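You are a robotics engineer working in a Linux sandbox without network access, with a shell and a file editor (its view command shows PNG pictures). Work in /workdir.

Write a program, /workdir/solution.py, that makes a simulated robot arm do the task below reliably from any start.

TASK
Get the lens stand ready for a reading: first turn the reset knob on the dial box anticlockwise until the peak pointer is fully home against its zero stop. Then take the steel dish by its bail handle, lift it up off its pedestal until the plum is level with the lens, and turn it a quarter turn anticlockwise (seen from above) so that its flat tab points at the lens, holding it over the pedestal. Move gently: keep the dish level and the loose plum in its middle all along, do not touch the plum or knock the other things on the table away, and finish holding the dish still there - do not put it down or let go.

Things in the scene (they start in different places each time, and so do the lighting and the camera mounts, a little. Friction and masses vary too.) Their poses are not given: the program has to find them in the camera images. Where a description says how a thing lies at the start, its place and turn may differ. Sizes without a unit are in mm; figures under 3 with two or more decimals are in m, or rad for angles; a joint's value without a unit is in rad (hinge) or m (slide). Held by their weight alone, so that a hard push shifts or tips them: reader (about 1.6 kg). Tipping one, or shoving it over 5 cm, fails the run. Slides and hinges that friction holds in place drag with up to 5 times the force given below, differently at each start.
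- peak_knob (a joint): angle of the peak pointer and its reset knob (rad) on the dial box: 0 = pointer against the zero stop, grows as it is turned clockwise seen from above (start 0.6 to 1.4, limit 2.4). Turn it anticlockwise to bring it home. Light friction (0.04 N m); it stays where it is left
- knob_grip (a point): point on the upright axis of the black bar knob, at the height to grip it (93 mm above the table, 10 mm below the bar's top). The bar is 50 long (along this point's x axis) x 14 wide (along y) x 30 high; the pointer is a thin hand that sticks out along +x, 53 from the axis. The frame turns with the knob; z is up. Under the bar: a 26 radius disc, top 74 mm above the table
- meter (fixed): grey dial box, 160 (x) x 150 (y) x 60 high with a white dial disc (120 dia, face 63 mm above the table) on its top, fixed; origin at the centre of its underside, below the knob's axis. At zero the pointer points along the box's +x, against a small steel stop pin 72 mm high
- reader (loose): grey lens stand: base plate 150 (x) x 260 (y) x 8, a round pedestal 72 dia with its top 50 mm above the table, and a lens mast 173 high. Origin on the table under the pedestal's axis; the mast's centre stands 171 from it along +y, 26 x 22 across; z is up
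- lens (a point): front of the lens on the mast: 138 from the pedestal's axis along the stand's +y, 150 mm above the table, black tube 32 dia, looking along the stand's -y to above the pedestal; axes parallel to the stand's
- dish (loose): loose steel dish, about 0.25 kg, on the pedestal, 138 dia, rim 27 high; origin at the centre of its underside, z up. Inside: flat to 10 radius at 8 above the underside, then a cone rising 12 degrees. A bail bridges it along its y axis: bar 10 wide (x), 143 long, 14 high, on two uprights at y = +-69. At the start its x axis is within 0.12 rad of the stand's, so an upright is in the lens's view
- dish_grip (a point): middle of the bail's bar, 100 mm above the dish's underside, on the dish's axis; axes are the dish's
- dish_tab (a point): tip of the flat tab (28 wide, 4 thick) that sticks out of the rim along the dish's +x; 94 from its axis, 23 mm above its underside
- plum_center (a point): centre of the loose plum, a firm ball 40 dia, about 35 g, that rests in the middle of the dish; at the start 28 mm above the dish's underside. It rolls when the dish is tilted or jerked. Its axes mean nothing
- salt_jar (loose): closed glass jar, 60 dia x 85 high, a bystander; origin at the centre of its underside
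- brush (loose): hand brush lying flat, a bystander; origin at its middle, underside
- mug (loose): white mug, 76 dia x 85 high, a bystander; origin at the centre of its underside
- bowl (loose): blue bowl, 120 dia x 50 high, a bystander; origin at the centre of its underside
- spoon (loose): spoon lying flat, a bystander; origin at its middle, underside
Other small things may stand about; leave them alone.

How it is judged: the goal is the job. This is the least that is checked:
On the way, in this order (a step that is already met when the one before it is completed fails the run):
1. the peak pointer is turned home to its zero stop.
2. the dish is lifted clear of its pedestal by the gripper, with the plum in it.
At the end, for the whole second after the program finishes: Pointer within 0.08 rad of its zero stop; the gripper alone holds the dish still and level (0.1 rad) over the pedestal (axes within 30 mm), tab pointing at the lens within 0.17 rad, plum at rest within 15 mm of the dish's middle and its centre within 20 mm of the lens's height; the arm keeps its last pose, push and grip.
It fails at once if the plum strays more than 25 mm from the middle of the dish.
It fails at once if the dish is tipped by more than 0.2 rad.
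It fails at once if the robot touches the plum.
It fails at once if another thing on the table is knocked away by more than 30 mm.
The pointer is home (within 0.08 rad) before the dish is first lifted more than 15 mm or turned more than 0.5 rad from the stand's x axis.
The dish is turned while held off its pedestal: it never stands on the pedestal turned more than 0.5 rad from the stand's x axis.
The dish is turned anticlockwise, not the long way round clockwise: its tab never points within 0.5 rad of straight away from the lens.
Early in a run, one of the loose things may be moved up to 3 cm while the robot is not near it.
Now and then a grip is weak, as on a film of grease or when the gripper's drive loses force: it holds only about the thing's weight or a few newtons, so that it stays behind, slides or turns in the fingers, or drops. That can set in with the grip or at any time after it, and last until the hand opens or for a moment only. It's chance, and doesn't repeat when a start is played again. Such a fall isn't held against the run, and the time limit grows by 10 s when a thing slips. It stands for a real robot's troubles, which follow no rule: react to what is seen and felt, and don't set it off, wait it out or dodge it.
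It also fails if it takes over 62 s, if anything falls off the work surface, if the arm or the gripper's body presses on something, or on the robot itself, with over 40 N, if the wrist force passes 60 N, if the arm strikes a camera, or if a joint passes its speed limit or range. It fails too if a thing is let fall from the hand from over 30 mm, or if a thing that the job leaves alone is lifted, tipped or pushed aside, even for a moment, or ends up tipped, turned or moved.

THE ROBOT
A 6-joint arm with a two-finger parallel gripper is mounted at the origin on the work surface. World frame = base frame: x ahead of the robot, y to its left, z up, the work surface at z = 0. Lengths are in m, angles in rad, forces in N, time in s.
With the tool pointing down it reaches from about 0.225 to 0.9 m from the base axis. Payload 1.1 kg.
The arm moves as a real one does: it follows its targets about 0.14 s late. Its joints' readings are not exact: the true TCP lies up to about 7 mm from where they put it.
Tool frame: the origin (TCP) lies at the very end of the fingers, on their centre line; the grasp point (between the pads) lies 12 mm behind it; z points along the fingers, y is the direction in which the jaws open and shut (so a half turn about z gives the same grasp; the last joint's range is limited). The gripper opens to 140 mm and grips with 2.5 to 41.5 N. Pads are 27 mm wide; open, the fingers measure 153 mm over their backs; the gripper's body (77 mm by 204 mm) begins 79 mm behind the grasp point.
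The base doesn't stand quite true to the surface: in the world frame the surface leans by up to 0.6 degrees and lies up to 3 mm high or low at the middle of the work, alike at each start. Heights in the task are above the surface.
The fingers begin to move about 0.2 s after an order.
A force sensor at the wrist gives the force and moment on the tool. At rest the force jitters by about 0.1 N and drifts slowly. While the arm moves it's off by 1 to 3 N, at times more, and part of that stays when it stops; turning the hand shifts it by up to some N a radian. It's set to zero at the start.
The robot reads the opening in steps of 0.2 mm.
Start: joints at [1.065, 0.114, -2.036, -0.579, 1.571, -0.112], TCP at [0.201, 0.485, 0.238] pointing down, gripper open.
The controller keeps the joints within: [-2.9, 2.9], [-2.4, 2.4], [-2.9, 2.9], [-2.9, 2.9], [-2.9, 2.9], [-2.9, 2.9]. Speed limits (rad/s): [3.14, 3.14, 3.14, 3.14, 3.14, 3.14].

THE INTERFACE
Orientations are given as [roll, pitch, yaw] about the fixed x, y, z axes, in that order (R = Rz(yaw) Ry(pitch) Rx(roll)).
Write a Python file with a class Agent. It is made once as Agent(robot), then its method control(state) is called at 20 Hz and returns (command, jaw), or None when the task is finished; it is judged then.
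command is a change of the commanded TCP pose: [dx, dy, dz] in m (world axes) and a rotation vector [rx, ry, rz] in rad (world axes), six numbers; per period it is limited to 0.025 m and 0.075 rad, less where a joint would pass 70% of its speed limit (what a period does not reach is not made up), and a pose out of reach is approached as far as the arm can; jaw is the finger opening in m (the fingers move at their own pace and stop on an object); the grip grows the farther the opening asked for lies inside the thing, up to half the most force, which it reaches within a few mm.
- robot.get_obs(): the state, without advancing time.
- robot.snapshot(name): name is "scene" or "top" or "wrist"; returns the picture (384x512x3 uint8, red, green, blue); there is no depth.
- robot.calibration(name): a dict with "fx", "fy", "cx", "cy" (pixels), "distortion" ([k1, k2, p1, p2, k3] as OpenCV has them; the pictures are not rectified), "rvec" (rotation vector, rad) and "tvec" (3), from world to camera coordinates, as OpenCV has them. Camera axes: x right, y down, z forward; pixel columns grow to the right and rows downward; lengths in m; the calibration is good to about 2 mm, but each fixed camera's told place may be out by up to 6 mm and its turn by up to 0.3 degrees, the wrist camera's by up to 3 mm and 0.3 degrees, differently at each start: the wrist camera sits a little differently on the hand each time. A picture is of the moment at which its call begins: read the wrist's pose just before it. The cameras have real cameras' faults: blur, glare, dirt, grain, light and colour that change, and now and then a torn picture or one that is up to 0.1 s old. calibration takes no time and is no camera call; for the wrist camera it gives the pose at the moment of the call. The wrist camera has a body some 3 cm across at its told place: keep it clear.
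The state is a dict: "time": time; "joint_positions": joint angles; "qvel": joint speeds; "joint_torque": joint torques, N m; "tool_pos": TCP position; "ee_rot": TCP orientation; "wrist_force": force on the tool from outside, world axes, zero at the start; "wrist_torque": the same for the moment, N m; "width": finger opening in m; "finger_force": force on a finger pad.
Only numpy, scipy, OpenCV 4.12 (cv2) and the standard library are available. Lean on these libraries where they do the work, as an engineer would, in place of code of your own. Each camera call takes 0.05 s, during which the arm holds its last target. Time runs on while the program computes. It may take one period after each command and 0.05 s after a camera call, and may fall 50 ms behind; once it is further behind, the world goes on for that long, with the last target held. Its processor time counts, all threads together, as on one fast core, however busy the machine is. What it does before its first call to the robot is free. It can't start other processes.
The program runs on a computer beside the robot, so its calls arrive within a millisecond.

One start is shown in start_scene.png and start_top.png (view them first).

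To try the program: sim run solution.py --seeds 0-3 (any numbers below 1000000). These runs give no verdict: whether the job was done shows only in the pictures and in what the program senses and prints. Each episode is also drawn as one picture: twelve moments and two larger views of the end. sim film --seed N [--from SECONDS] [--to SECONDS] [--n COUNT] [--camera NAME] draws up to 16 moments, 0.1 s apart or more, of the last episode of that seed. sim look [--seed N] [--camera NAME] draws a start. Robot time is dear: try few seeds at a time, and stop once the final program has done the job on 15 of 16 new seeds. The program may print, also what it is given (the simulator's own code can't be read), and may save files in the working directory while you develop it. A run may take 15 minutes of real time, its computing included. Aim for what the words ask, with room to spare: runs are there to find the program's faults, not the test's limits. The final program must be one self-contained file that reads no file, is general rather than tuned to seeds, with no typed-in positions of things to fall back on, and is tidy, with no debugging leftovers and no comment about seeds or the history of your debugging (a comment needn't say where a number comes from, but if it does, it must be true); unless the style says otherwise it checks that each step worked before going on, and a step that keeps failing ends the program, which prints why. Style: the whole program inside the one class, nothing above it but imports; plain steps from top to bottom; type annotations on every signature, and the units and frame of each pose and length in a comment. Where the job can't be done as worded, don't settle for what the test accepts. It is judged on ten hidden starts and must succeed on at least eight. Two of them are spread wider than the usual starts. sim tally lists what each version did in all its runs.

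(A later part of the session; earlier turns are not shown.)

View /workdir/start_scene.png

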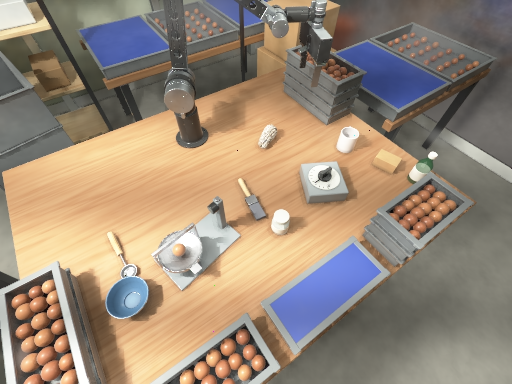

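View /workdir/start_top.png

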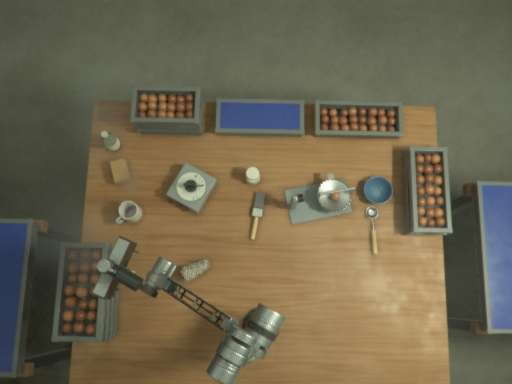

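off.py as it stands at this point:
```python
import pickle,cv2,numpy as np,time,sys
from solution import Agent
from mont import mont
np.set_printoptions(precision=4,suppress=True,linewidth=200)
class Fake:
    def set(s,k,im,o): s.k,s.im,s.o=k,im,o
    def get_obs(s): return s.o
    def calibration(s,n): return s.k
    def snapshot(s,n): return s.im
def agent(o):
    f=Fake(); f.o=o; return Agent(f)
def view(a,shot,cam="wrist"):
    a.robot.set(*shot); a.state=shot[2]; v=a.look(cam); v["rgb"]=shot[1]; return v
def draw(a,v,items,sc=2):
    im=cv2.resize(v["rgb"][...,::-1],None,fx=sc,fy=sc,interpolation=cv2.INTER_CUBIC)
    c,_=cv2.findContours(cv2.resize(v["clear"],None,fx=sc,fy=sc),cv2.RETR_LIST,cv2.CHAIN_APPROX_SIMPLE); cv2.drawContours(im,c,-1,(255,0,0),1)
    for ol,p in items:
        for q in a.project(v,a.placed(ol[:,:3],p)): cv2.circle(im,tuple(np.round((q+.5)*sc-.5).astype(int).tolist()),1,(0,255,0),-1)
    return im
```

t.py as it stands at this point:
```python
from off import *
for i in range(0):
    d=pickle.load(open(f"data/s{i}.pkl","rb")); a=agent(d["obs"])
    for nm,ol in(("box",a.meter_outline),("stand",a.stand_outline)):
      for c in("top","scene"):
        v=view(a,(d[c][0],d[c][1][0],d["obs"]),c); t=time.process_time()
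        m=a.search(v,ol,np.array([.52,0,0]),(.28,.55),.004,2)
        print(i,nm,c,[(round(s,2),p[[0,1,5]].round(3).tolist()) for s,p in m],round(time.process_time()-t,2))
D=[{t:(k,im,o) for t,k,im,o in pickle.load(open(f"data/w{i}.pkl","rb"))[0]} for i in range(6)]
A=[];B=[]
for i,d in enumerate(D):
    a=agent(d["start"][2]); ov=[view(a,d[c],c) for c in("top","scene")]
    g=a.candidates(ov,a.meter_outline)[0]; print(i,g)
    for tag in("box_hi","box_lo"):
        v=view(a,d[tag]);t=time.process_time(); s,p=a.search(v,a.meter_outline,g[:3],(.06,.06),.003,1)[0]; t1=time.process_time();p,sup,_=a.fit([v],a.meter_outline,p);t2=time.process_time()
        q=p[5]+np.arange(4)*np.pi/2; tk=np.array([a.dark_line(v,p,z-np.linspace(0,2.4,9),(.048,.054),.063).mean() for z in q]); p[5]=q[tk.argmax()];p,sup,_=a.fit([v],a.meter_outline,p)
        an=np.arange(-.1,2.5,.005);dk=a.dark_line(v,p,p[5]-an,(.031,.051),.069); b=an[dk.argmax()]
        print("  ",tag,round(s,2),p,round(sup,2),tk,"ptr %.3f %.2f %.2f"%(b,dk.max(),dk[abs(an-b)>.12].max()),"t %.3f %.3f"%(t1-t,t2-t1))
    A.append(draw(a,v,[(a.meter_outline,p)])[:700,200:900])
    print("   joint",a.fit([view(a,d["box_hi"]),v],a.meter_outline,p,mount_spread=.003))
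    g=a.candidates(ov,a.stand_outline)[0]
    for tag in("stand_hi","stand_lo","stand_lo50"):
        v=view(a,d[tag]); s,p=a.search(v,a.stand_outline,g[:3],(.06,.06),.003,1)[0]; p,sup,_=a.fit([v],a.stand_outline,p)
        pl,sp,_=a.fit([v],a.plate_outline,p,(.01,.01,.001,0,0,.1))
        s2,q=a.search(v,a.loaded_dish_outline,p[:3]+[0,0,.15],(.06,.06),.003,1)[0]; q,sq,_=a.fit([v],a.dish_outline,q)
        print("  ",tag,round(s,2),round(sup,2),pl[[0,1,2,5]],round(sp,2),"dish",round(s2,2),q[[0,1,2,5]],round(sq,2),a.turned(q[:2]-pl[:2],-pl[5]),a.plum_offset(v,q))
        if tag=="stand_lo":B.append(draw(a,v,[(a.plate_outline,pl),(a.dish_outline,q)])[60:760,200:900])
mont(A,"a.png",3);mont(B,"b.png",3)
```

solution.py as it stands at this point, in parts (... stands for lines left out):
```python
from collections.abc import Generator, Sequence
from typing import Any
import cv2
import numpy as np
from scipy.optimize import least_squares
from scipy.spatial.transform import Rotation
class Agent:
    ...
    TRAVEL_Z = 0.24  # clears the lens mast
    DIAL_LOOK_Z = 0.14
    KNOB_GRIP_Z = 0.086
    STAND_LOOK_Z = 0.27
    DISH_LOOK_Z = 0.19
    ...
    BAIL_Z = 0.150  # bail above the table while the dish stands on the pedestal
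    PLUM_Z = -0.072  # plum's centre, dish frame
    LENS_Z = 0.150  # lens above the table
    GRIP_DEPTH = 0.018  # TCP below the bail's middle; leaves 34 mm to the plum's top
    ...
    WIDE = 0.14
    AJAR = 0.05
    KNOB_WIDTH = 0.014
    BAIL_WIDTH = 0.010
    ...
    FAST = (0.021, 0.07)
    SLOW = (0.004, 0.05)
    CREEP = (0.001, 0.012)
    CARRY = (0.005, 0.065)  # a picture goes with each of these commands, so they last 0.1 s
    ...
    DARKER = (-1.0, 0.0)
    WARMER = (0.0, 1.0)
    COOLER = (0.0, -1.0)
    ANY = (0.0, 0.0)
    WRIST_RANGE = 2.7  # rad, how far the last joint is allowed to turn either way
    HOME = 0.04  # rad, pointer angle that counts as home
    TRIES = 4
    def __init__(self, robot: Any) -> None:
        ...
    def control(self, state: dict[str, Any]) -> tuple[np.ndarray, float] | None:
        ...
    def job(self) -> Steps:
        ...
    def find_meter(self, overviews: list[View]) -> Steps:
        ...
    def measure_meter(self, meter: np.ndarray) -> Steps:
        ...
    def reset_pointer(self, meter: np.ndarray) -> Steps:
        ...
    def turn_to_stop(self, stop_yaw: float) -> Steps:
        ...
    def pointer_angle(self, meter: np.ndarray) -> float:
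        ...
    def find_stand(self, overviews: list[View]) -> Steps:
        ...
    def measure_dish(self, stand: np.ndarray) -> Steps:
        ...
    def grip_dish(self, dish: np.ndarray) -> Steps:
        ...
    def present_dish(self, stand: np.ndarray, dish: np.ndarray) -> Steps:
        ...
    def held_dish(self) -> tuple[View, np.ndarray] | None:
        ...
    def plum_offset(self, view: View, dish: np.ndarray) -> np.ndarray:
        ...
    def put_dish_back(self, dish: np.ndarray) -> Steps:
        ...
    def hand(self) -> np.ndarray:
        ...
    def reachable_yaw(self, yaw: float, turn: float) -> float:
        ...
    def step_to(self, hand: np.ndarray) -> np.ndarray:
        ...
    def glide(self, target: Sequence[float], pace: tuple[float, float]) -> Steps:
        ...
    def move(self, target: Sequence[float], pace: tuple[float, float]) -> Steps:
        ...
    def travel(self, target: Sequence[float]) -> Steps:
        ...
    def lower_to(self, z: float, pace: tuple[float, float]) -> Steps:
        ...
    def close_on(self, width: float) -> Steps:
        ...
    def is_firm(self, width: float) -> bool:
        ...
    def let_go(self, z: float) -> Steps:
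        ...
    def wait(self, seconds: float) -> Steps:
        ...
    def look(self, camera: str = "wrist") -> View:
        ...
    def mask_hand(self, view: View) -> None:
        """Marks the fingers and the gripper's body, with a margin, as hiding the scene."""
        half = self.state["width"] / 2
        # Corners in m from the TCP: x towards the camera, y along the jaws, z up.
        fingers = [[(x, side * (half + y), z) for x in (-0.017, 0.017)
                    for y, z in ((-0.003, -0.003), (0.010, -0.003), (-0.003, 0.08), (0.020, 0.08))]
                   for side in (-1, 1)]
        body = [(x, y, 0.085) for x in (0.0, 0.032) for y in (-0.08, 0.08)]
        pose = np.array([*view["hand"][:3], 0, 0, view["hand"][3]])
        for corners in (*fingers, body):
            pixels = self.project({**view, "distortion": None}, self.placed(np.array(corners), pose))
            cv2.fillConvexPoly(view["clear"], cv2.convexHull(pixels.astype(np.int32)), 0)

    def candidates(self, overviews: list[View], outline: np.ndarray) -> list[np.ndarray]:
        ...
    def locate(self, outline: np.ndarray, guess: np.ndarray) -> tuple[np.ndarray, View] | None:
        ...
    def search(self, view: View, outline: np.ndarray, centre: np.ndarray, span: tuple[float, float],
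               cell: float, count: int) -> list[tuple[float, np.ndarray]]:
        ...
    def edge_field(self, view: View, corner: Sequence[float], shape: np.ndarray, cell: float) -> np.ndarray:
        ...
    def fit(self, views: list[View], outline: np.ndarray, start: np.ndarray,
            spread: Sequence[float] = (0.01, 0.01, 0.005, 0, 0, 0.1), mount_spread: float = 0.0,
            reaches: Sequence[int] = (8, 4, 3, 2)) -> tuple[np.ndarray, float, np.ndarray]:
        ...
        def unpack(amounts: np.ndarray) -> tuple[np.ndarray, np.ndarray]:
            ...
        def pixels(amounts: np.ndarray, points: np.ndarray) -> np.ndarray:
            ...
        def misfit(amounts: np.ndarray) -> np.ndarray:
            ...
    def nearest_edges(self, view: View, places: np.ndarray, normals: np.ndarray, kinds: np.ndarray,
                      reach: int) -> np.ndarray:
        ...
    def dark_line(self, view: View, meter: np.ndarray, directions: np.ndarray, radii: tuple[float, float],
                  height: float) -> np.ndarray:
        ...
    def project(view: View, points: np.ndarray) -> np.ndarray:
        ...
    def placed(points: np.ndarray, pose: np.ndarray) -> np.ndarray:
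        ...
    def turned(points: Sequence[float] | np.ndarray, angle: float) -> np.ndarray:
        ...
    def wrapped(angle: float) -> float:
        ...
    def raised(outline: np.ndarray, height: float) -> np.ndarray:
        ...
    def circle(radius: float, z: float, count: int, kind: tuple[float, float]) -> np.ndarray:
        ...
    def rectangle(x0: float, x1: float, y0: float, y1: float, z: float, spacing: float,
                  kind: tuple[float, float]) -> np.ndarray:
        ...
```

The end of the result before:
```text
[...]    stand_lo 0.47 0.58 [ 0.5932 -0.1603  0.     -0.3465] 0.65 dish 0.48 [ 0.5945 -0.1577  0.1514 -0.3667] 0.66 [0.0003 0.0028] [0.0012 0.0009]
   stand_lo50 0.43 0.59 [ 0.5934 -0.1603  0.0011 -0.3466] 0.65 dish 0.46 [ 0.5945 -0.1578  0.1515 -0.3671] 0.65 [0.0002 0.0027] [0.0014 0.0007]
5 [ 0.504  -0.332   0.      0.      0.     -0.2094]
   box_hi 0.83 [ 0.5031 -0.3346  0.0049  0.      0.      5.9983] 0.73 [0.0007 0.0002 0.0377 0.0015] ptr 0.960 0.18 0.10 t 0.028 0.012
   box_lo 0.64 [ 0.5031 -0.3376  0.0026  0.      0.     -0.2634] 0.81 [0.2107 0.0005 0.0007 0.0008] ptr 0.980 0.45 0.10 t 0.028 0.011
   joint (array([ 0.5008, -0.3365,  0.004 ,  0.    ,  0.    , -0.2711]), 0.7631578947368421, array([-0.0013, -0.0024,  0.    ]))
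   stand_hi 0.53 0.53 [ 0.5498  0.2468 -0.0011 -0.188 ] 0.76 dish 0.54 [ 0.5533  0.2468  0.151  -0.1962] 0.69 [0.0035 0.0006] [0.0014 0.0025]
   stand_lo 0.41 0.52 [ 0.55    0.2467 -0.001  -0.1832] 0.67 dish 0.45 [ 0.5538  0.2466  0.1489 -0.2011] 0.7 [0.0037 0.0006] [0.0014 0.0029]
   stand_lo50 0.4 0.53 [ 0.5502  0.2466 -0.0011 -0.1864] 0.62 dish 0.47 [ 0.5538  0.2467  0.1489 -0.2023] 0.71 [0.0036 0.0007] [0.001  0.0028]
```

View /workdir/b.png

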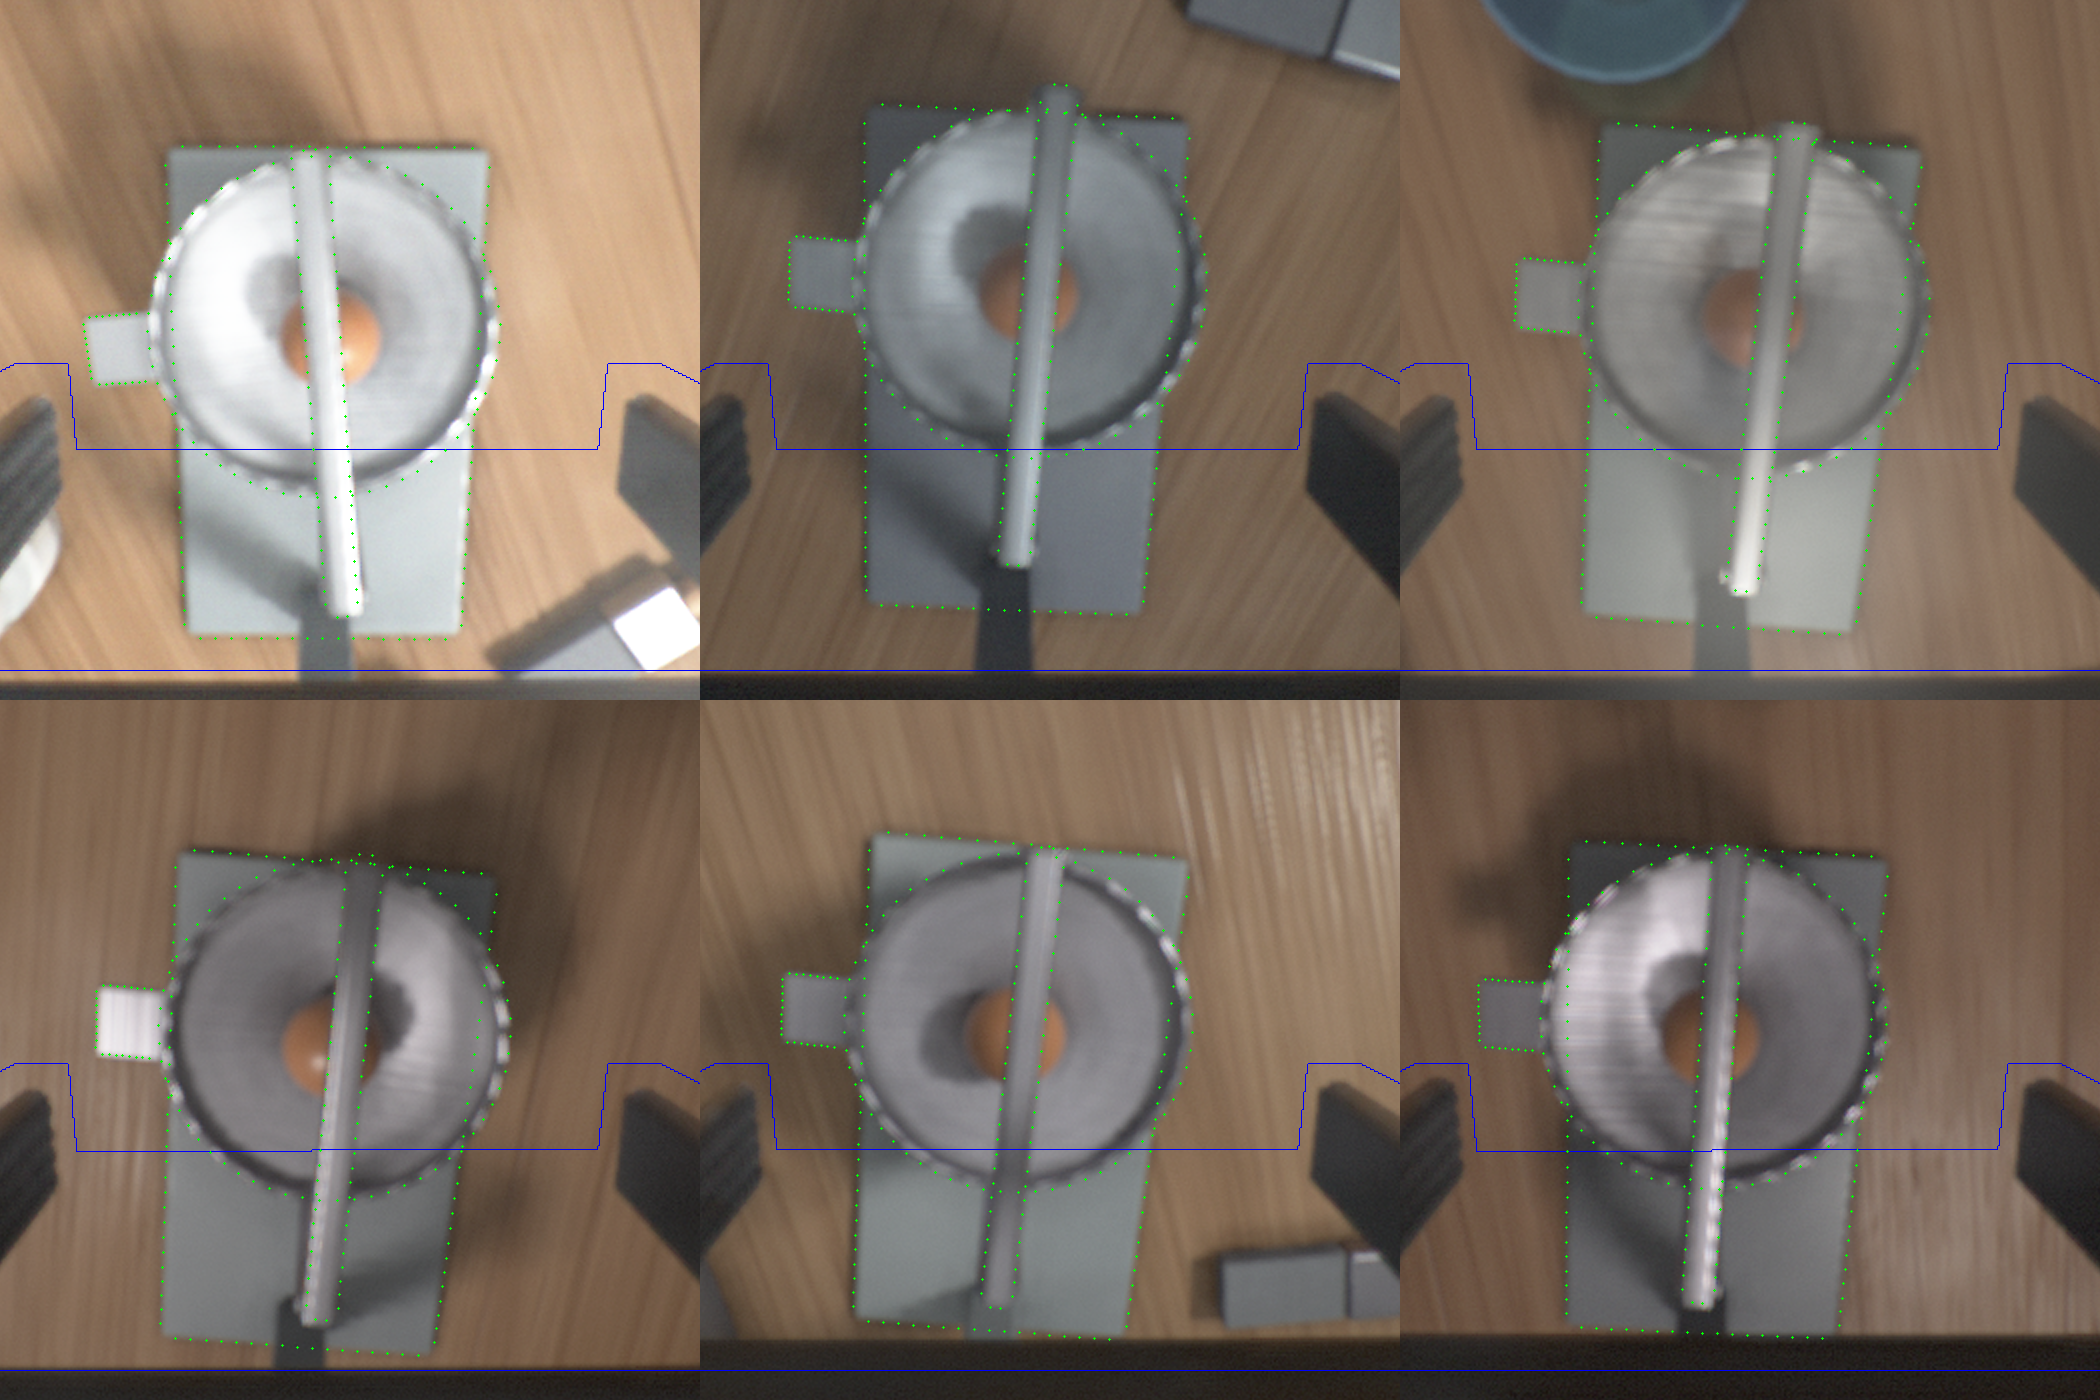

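```bash
cd /workdir; python3 - <<'E'
s=open("solution.py").read()
def rep(a,b):
    global s
    assert s.count(a)==1,(s.count(a),a); s=s.replace(a,b)
rep("""        body = [(x, y, 0.085) for x in (0.0, 0.032) for y in (-0.08, 0.08)]
""","")
rep("for corners in (*fingers, body):","for corners in fingers:")
rep("""cv2.convexHull(pixels.astype(np.int32)), 0)
""","""cv2.convexHull(pixels.astype(np.int32)), 0)
        view["clear"][320 if half < 0.04 else 345:] = 0  # the body fills the picture's lowest rows
""")
open("solution.py","w").write(s)
E
cat > t2.py <<'E'
from off import *
D=[{t:(k,im,o) for t,k,im,o in pickle.load(open(f"data/w{i}.pkl","rb"))[0]} for i in range(6)]
rng=np.random.default_rng(0);B=[]
for i,d in enumerate(D):
    a=agent(d["start"][2]); ov=[view(a,d[c],c) for c in("top","scene")]
    g=a.candidates(ov,a.stand_outline)[0]
    for tag in("stand_hi","stand_lo","stand_lo50"):
        v=view(a,d[tag]); s2,q=a.search(v,a.loaded_dish_outline,g[:3]+[0,0,.15],(.06,.06),.003,1)[0]
        P=[];t=time.process_time()
        for k in range(12):
            p,sup,_=a.fit([v],a.dish_outline,q+rng.uniform(-1,1,6)*[.002,.002,.006,0,0,.04]); P.append([*a.turned(p[:2],-g[5]),p[2],p[5],sup])
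        P=np.array(P);print(i,tag,np.median(P,0),np.ptp(P,axis=0)*1000,round((time.process_time()-t)/12,3))
        if i==3:B.append(draw(a,v,[(a.dish_outline,p)],3)[200:1100,400:1200])
mont(B,"b.png",3)
E
python3 t2.py
```

View /workdir/b.png

```text
0 stand_hi [ 0.5462  0.0359  0.1568 -0.3102  0.6054] [ 0.0362  0.1033  0.4622  1.0295 20.4082] 0.011
0 stand_lo [ 0.546   0.0323  0.1562 -0.3001  0.6054] [ 0.0686  0.7357  0.6341  5.4684 27.2109] 0.01
0 stand_lo50 [ 0.5461  0.0322  0.155  -0.2952  0.6349] [ 0.0668  0.9434  0.7903  5.2554 52.4309] 0.01
1 stand_hi [ 0.5913 -0.0365  0.1527  0.3064  0.619 ] [ 0.1335  0.3445  0.9118  8.5014 54.4218] 0.01
1 stand_lo [ 0.5913 -0.0377  0.1525  0.3108  0.6463] [ 0.0255  0.0996  0.4299  1.351  27.2109] 0.01
1 stand_lo50 [ 0.5914 -0.0377  0.1521  0.3149  0.6103] [ 0.0369  0.1025  0.1585  0.8706 29.4118] 0.011
2 stand_hi [ 0.6129 -0.0797  0.154  -0.3594  0.6122] [ 0.0971  0.2762  0.7445  5.2317 40.8163] 0.01
2 stand_lo [ 0.6138 -0.0803  0.1518 -0.3654  0.517 ] [ 0.197   0.1554  0.4054 15.008  20.4082] 0.011
2 stand_lo50 [ 0.6138 -0.0803  0.1518 -0.3661  0.5308] [ 0.4085  0.5325  0.5613 21.1186 34.2337] 0.011
3 stand_hi [0.4866 0.2789 0.1563 0.029  0.5986] [ 0.0339  0.2722  0.4635  1.7061 27.2109] 0.011
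3 stand_lo [0.4863 0.2778 0.1537 0.0349 0.5612] [  1.2199   3.82     4.5553  44.7099 214.1362] 0.011
3 stand_lo50 [0.4862 0.2779 0.153  0.0343 0.5484] [  0.7543   3.9653   3.3683  53.4742 151.293 ] 0.01
4 stand_hi [ 0.6125  0.0571  0.1536 -0.381   0.7007] [ 0.0962  0.2577  0.6547  1.5063 34.0136] 0.011
4 stand_lo [ 0.6125  0.0543  0.1517 -0.3576  0.5986] [ 0.071   1.5444  0.6551  5.829  27.2109] 0.011
4 stand_lo50 [ 0.6125  0.0532  0.1517 -0.3522  0.6926] [  0.2308   2.002    0.6904  19.4538 123.3879] 0.012
5 stand_hi [ 0.4899  0.3565  0.1507 -0.1959  0.6871] [ 0.0341  0.1587  0.6121  1.3923 34.0136] 0.01
5 stand_lo [ 0.4903  0.3563  0.1489 -0.1999  0.6531] [ 0.0293  0.1057  0.1791  0.7909 20.4082] 0.011
5 stand_lo50 [ 0.4904  0.3563  0.1487 -0.1991  0.686 ] [  0.0245   3.3737   0.3707   0.9816 128.5033] 0.011
```

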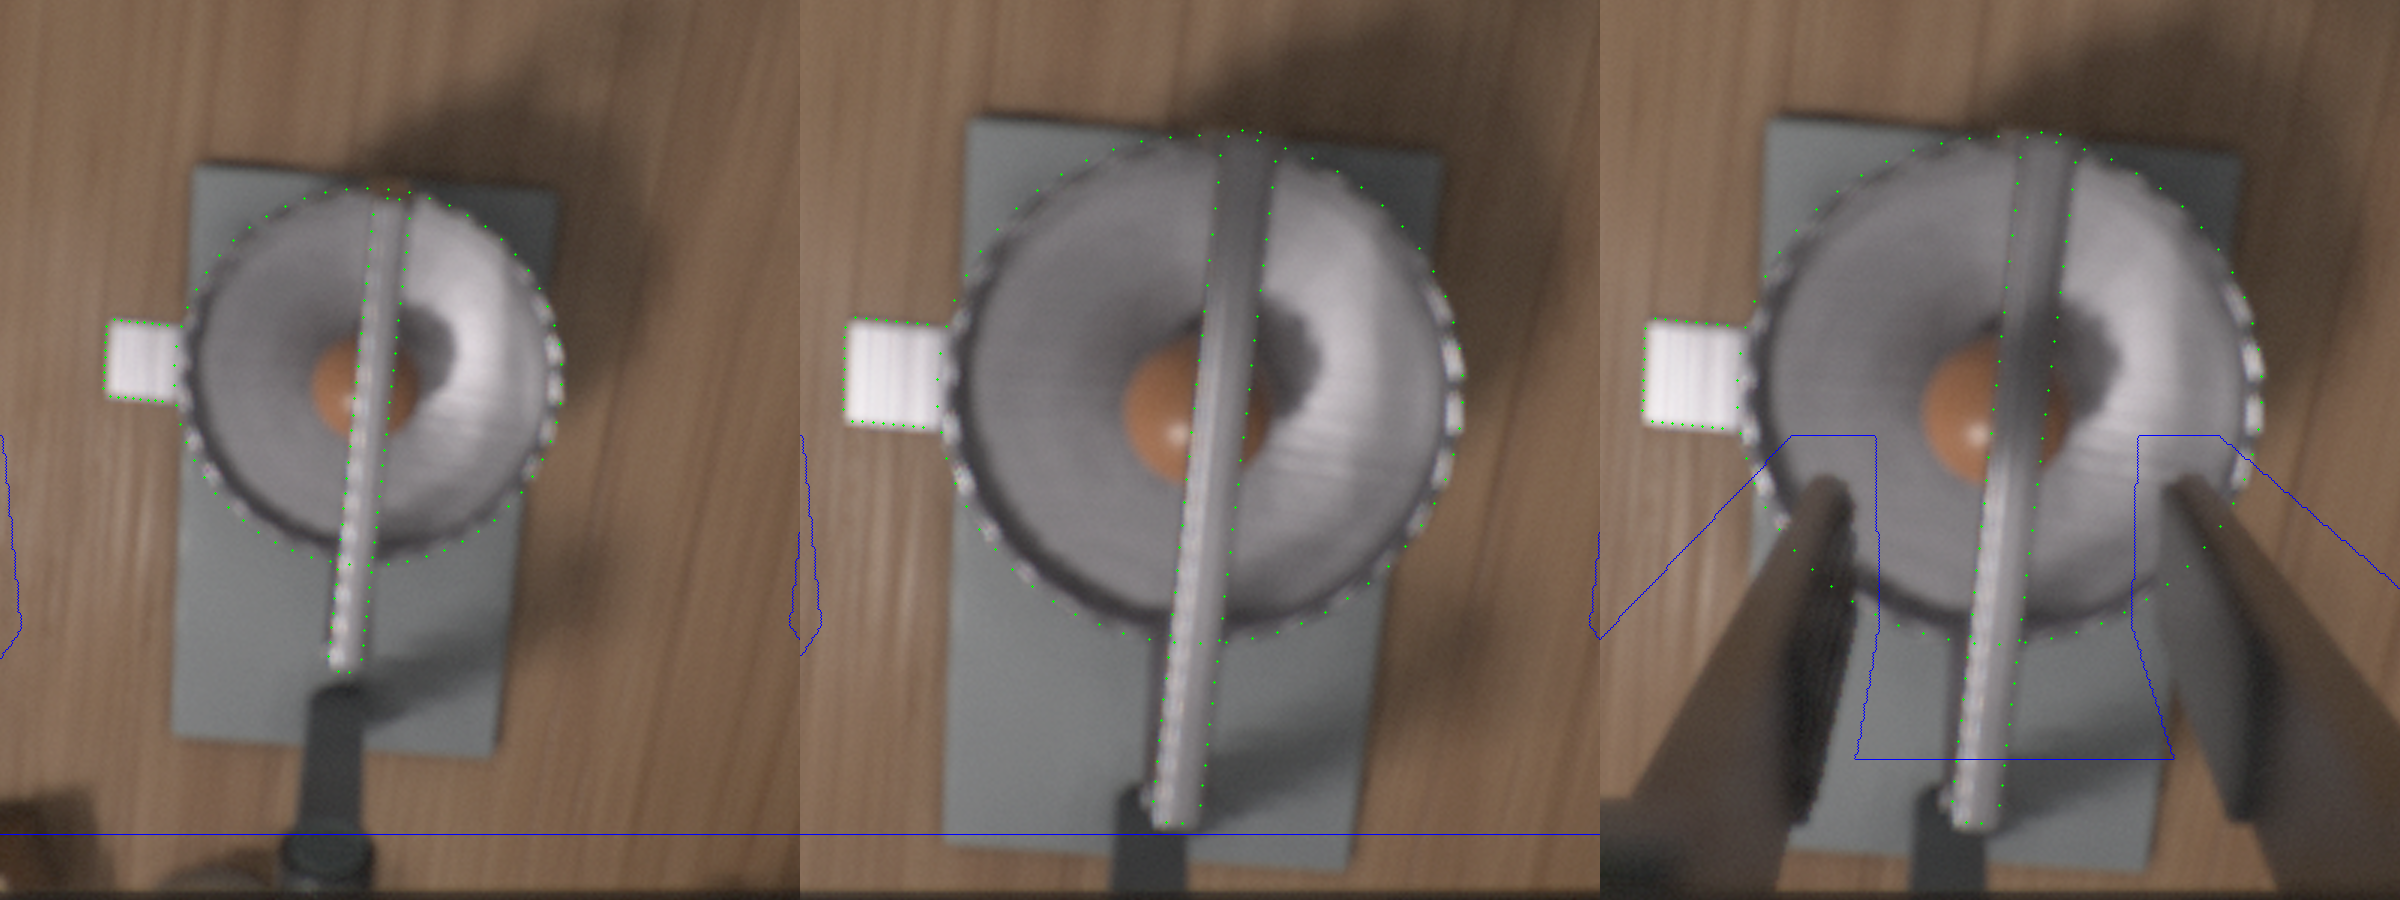

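```bash
cd /workdir; python3 t.py | grep -E "box|joint"
```

View /workdir/a.png

```text
   box_hi 0.87 [0.5976 0.1781 0.002  0.     0.     0.2748] 0.84 [0.0598 0.     0.0001 0.0001] ptr 1.055 0.28 0.04 t 0.026 0.011
   box_lo 0.86 [ 0.5984  0.1792 -0.0008  0.      0.      0.2736] 0.68 [0.132  0.     0.0002 0.    ] ptr 1.050 0.41 0.08 t 0.026 0.011
   joint (array([ 0.5987,  0.1777, -0.0003,  0.    ,  0.    ,  0.2736]), 0.7163120567375887, array([-0.0003,  0.0013,  0.    ]))
   box_hi 0.91 [ 0.5736 -0.139   0.0015  0.      0.      6.0857] 0.99 [0.0004 0.0001 0.17   0.0001] ptr 0.895 0.23 0.07 t 0.026 0.010
   box_lo 0.91 [ 0.5769 -0.1391  0.0003  0.      0.      6.0864] 0.89 [0.0008 0.0004 0.2189 0.0053] ptr 0.915 0.31 0.09 t 0.026 0.011
   joint (array([ 0.5753, -0.142 ,  0.0005,  0.    ,  0.    ,  6.0854]), 0.9647887323943662, array([-0.0029,  0.0018,  0.    ]))
   box_hi 0.87 [0.4735 0.171  0.0004 0.     0.     5.4347] 1.0 [0.0004 0.0001 0.1112 0.    ] ptr 1.140 0.18 0.06 t 0.028 0.011
   box_lo 0.9 [ 0.4741  0.1735 -0.0005  0.      0.      5.4339] 0.94 [0.0007 0.0003 0.2139 0.    ] ptr 1.140 0.30 0.11 t 0.028 0.011
   joint (array([ 0.4761,  0.1716, -0.0008,  0.    ,  0.    ,  5.435 ]), 0.9577464788732394, array([0.0006, 0.0027, 0.    ]))
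   box_hi 0.84 [ 0.4734 -0.336   0.0064  0.      0.     -0.2854] 0.77 [0.0785 0.0006 0.0009 0.0002] ptr 1.125 0.26 0.10 t 0.027 0.012
   box_lo 0.88 [ 0.4747 -0.3378  0.0054  0.      0.     -0.2579] 0.79 [0.2224 0.0001 0.0005 0.0007] ptr 1.120 0.36 0.10 t 0.027 0.012
   joint (array([ 0.4727, -0.3383,  0.0052,  0.    ,  0.    , -0.264 ]), 0.8252788104089219, array([-0.002 , -0.0006,  0.    ]))
   box_hi 0.89 [ 0.515   0.2099 -0.0026  0.      0.      0.0702] 0.99 [0.0003 0.     0.1407 0.0004] ptr 1.325 0.28 0.06 t 0.027 0.011
   box_lo 0.84 [ 0.5156  0.2094 -0.0041  0.      0.      0.0682] 0.73 [0.2012 0.0017 0.     0.    ] ptr 1.330 0.38 0.09 t 0.027 0.013
   joint (array([ 0.5147,  0.209 , -0.0036,  0.    ,  0.    ,  0.0692]), 0.8458781362007168, array([-0.001 , -0.0002,  0.    ]))
   box_hi 0.83 [ 0.5031 -0.3346  0.0049  0.      0.      5.9983] 0.73 [0.0007 0.0002 0.0377 0.0015] ptr 0.960 0.18 0.10 t 0.027 0.012
   box_lo 0.88 [ 0.5029 -0.3377  0.0029  0.      0.     -0.2605] 0.7 [0.2066 0.0005 0.0008 0.0008] ptr 0.975 0.46 0.11 t 0.027 0.013
   joint (array([ 0.5007, -0.3364,  0.0041,  0.    ,  0.    , -0.2706]), 0.7158671586715867, array([-0.0013, -0.0025,  0.    ]))
```

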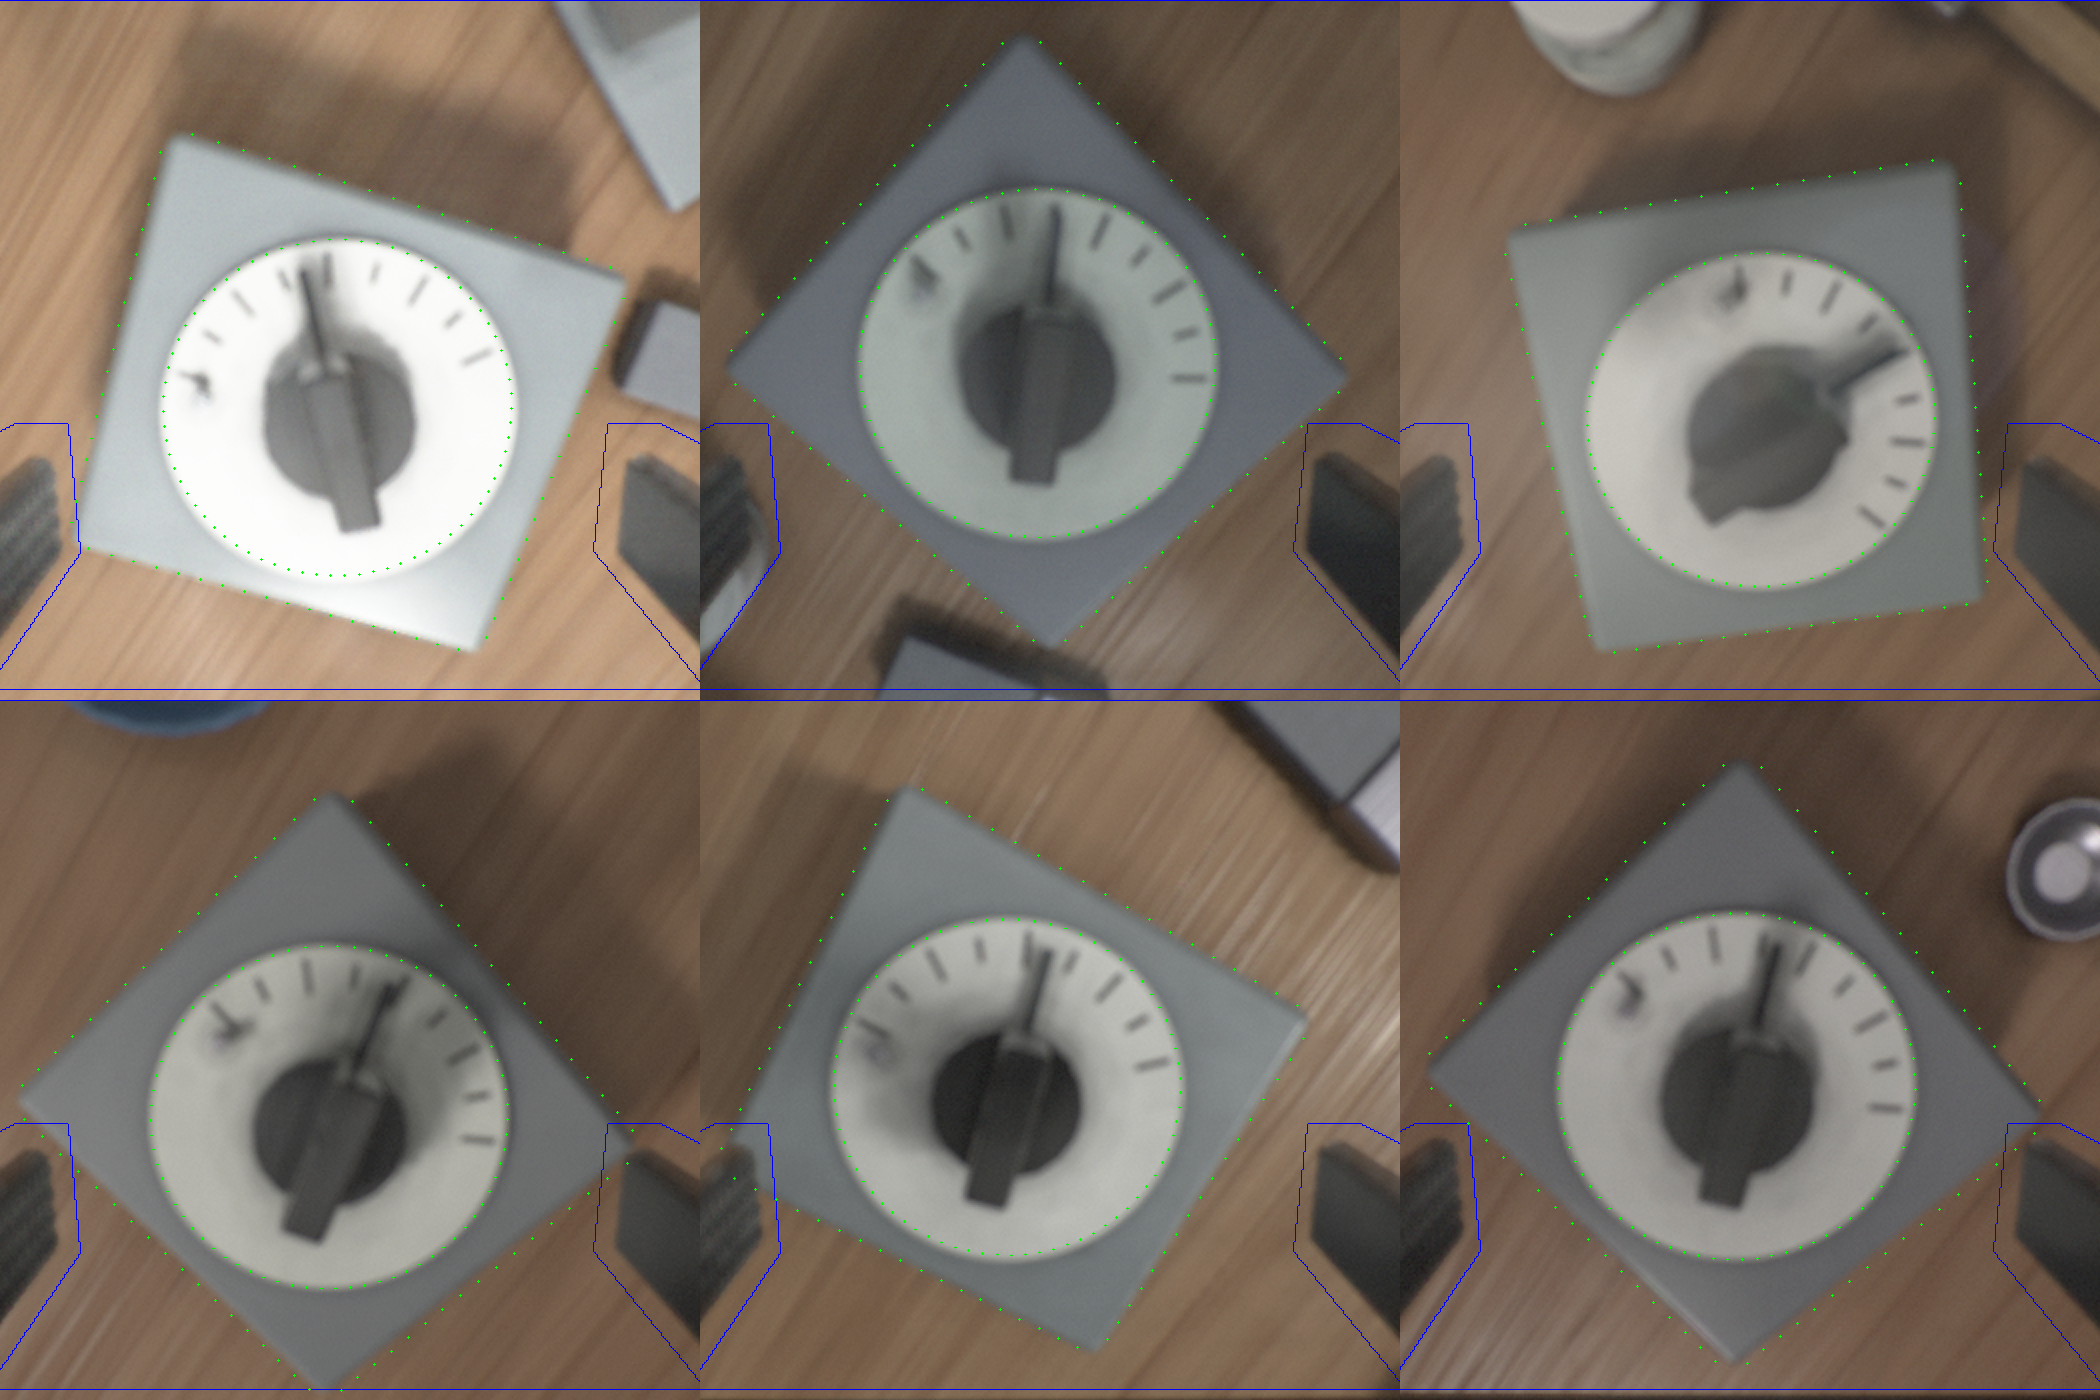

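```bash
cd /workdir; cat > t3.py <<'E'
from off import *
D=[{t:(k,im,o) for t,k,im,o in pickle.load(open(f"data/w{i}.pkl","rb"))[0]} for i in range(6)]
for i,d in enumerate(D):
    a=agent(d["start"][2]); ov=[view(a,d[c],c) for c in("top","scene")]
    g=a.candidates(ov,a.meter_outline)[0]
    for tag in("box_hi","box_lo"):
        v=view(a,d[tag]); s,p=a.search(v,a.meter_outline,g[:3],(.06,.06),.003,1)[0];p=a.fit([v],a.meter_outline,p)[0]
        p[5]=(p[5]+.9)%(np.pi/2)-.9 if i!=2 else -.85
        r=a.fit([v],a.meter_outline[:-72],p,(.01,.01,.02,0,0,.1));c=a.fit([v],a.meter_outline[-72:],p,(.01,.01,.02,0,0,0))
        print(i,tag,r[0],r[1],c[0][:3],c[1],(r[0]-c[0])[:3]*1000)
E
python3 t3.py
```

```text
0 box_hi [0.5972 0.178  0.0004 0.     0.     0.2749] 1.0 [0.5978 0.1782 0.0083] 1.0 [-0.5591 -0.1712 -7.8496]
0 box_lo [ 0.598   0.1794 -0.0013  0.      0.      0.2733] 1.0 [0.5984 0.1787 0.0054] 0.9027777777777778 [-0.3876  0.6407 -6.7842]
1 box_hi [ 0.5737 -0.1388 -0.0001  0.      0.     -0.1972] 1.0 [ 0.5736 -0.139   0.0033] 1.0 [ 0.0929  0.1557 -3.3765]
1 box_lo [ 0.5768 -0.1391 -0.0012  0.      0.     -0.1951] 1.0 [ 0.5768 -0.1392  0.0032] 1.0 [ 0.0104  0.0097 -4.3832]
2 box_hi [ 0.4737  0.1708 -0.001   0.      0.     -0.8498] 1.0 [0.4734 0.1711 0.002 ] 1.0 [ 0.2981 -0.2718 -3.0516]
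2 box_lo [ 0.4741  0.1736 -0.0017  0.      0.     -0.851 ] 0.9857142857142858 [0.4743 0.1734 0.0018] 1.0 [-0.1582  0.1763 -3.4425]
3 box_hi [ 0.473  -0.3369  0.0015  0.      0.     -0.2615] 0.8095238095238095 [ 0.4735 -0.3357  0.0075] 1.0 [-0.5157 -1.2041 -6.029 ]
3 box_lo [ 0.4748 -0.3377  0.0012  0.      0.     -0.2588] 1.0 [ 0.4751 -0.3381  0.0066] 1.0 [-0.3522  0.3506 -5.4612]
4 box_hi [ 0.5148  0.2099 -0.0052  0.      0.      0.0695] 1.0 [0.5153 0.2099 0.0019] 1.0 [-0.5536 -0.0095 -7.066 ]
4 box_lo [ 0.5155  0.2096 -0.0051  0.      0.      0.0684] 1.0 [0.5157 0.2091 0.001 ] 1.0 [-0.1597  0.5445 -6.0609]
5 box_hi [ 0.5028 -0.3367 -0.0022  0.      0.     -0.2515] 0.8548387096774194 [ 0.5031 -0.3342  0.006 ] 1.0 [-0.2542 -2.5398 -8.219 ]
5 box_lo [ 0.5029 -0.3375 -0.0023  0.      0.     -0.2518] 0.9852941176470589 [ 0.5033 -0.338   0.0042] 1.0 [-0.3561  0.5324 -6.5547]
```

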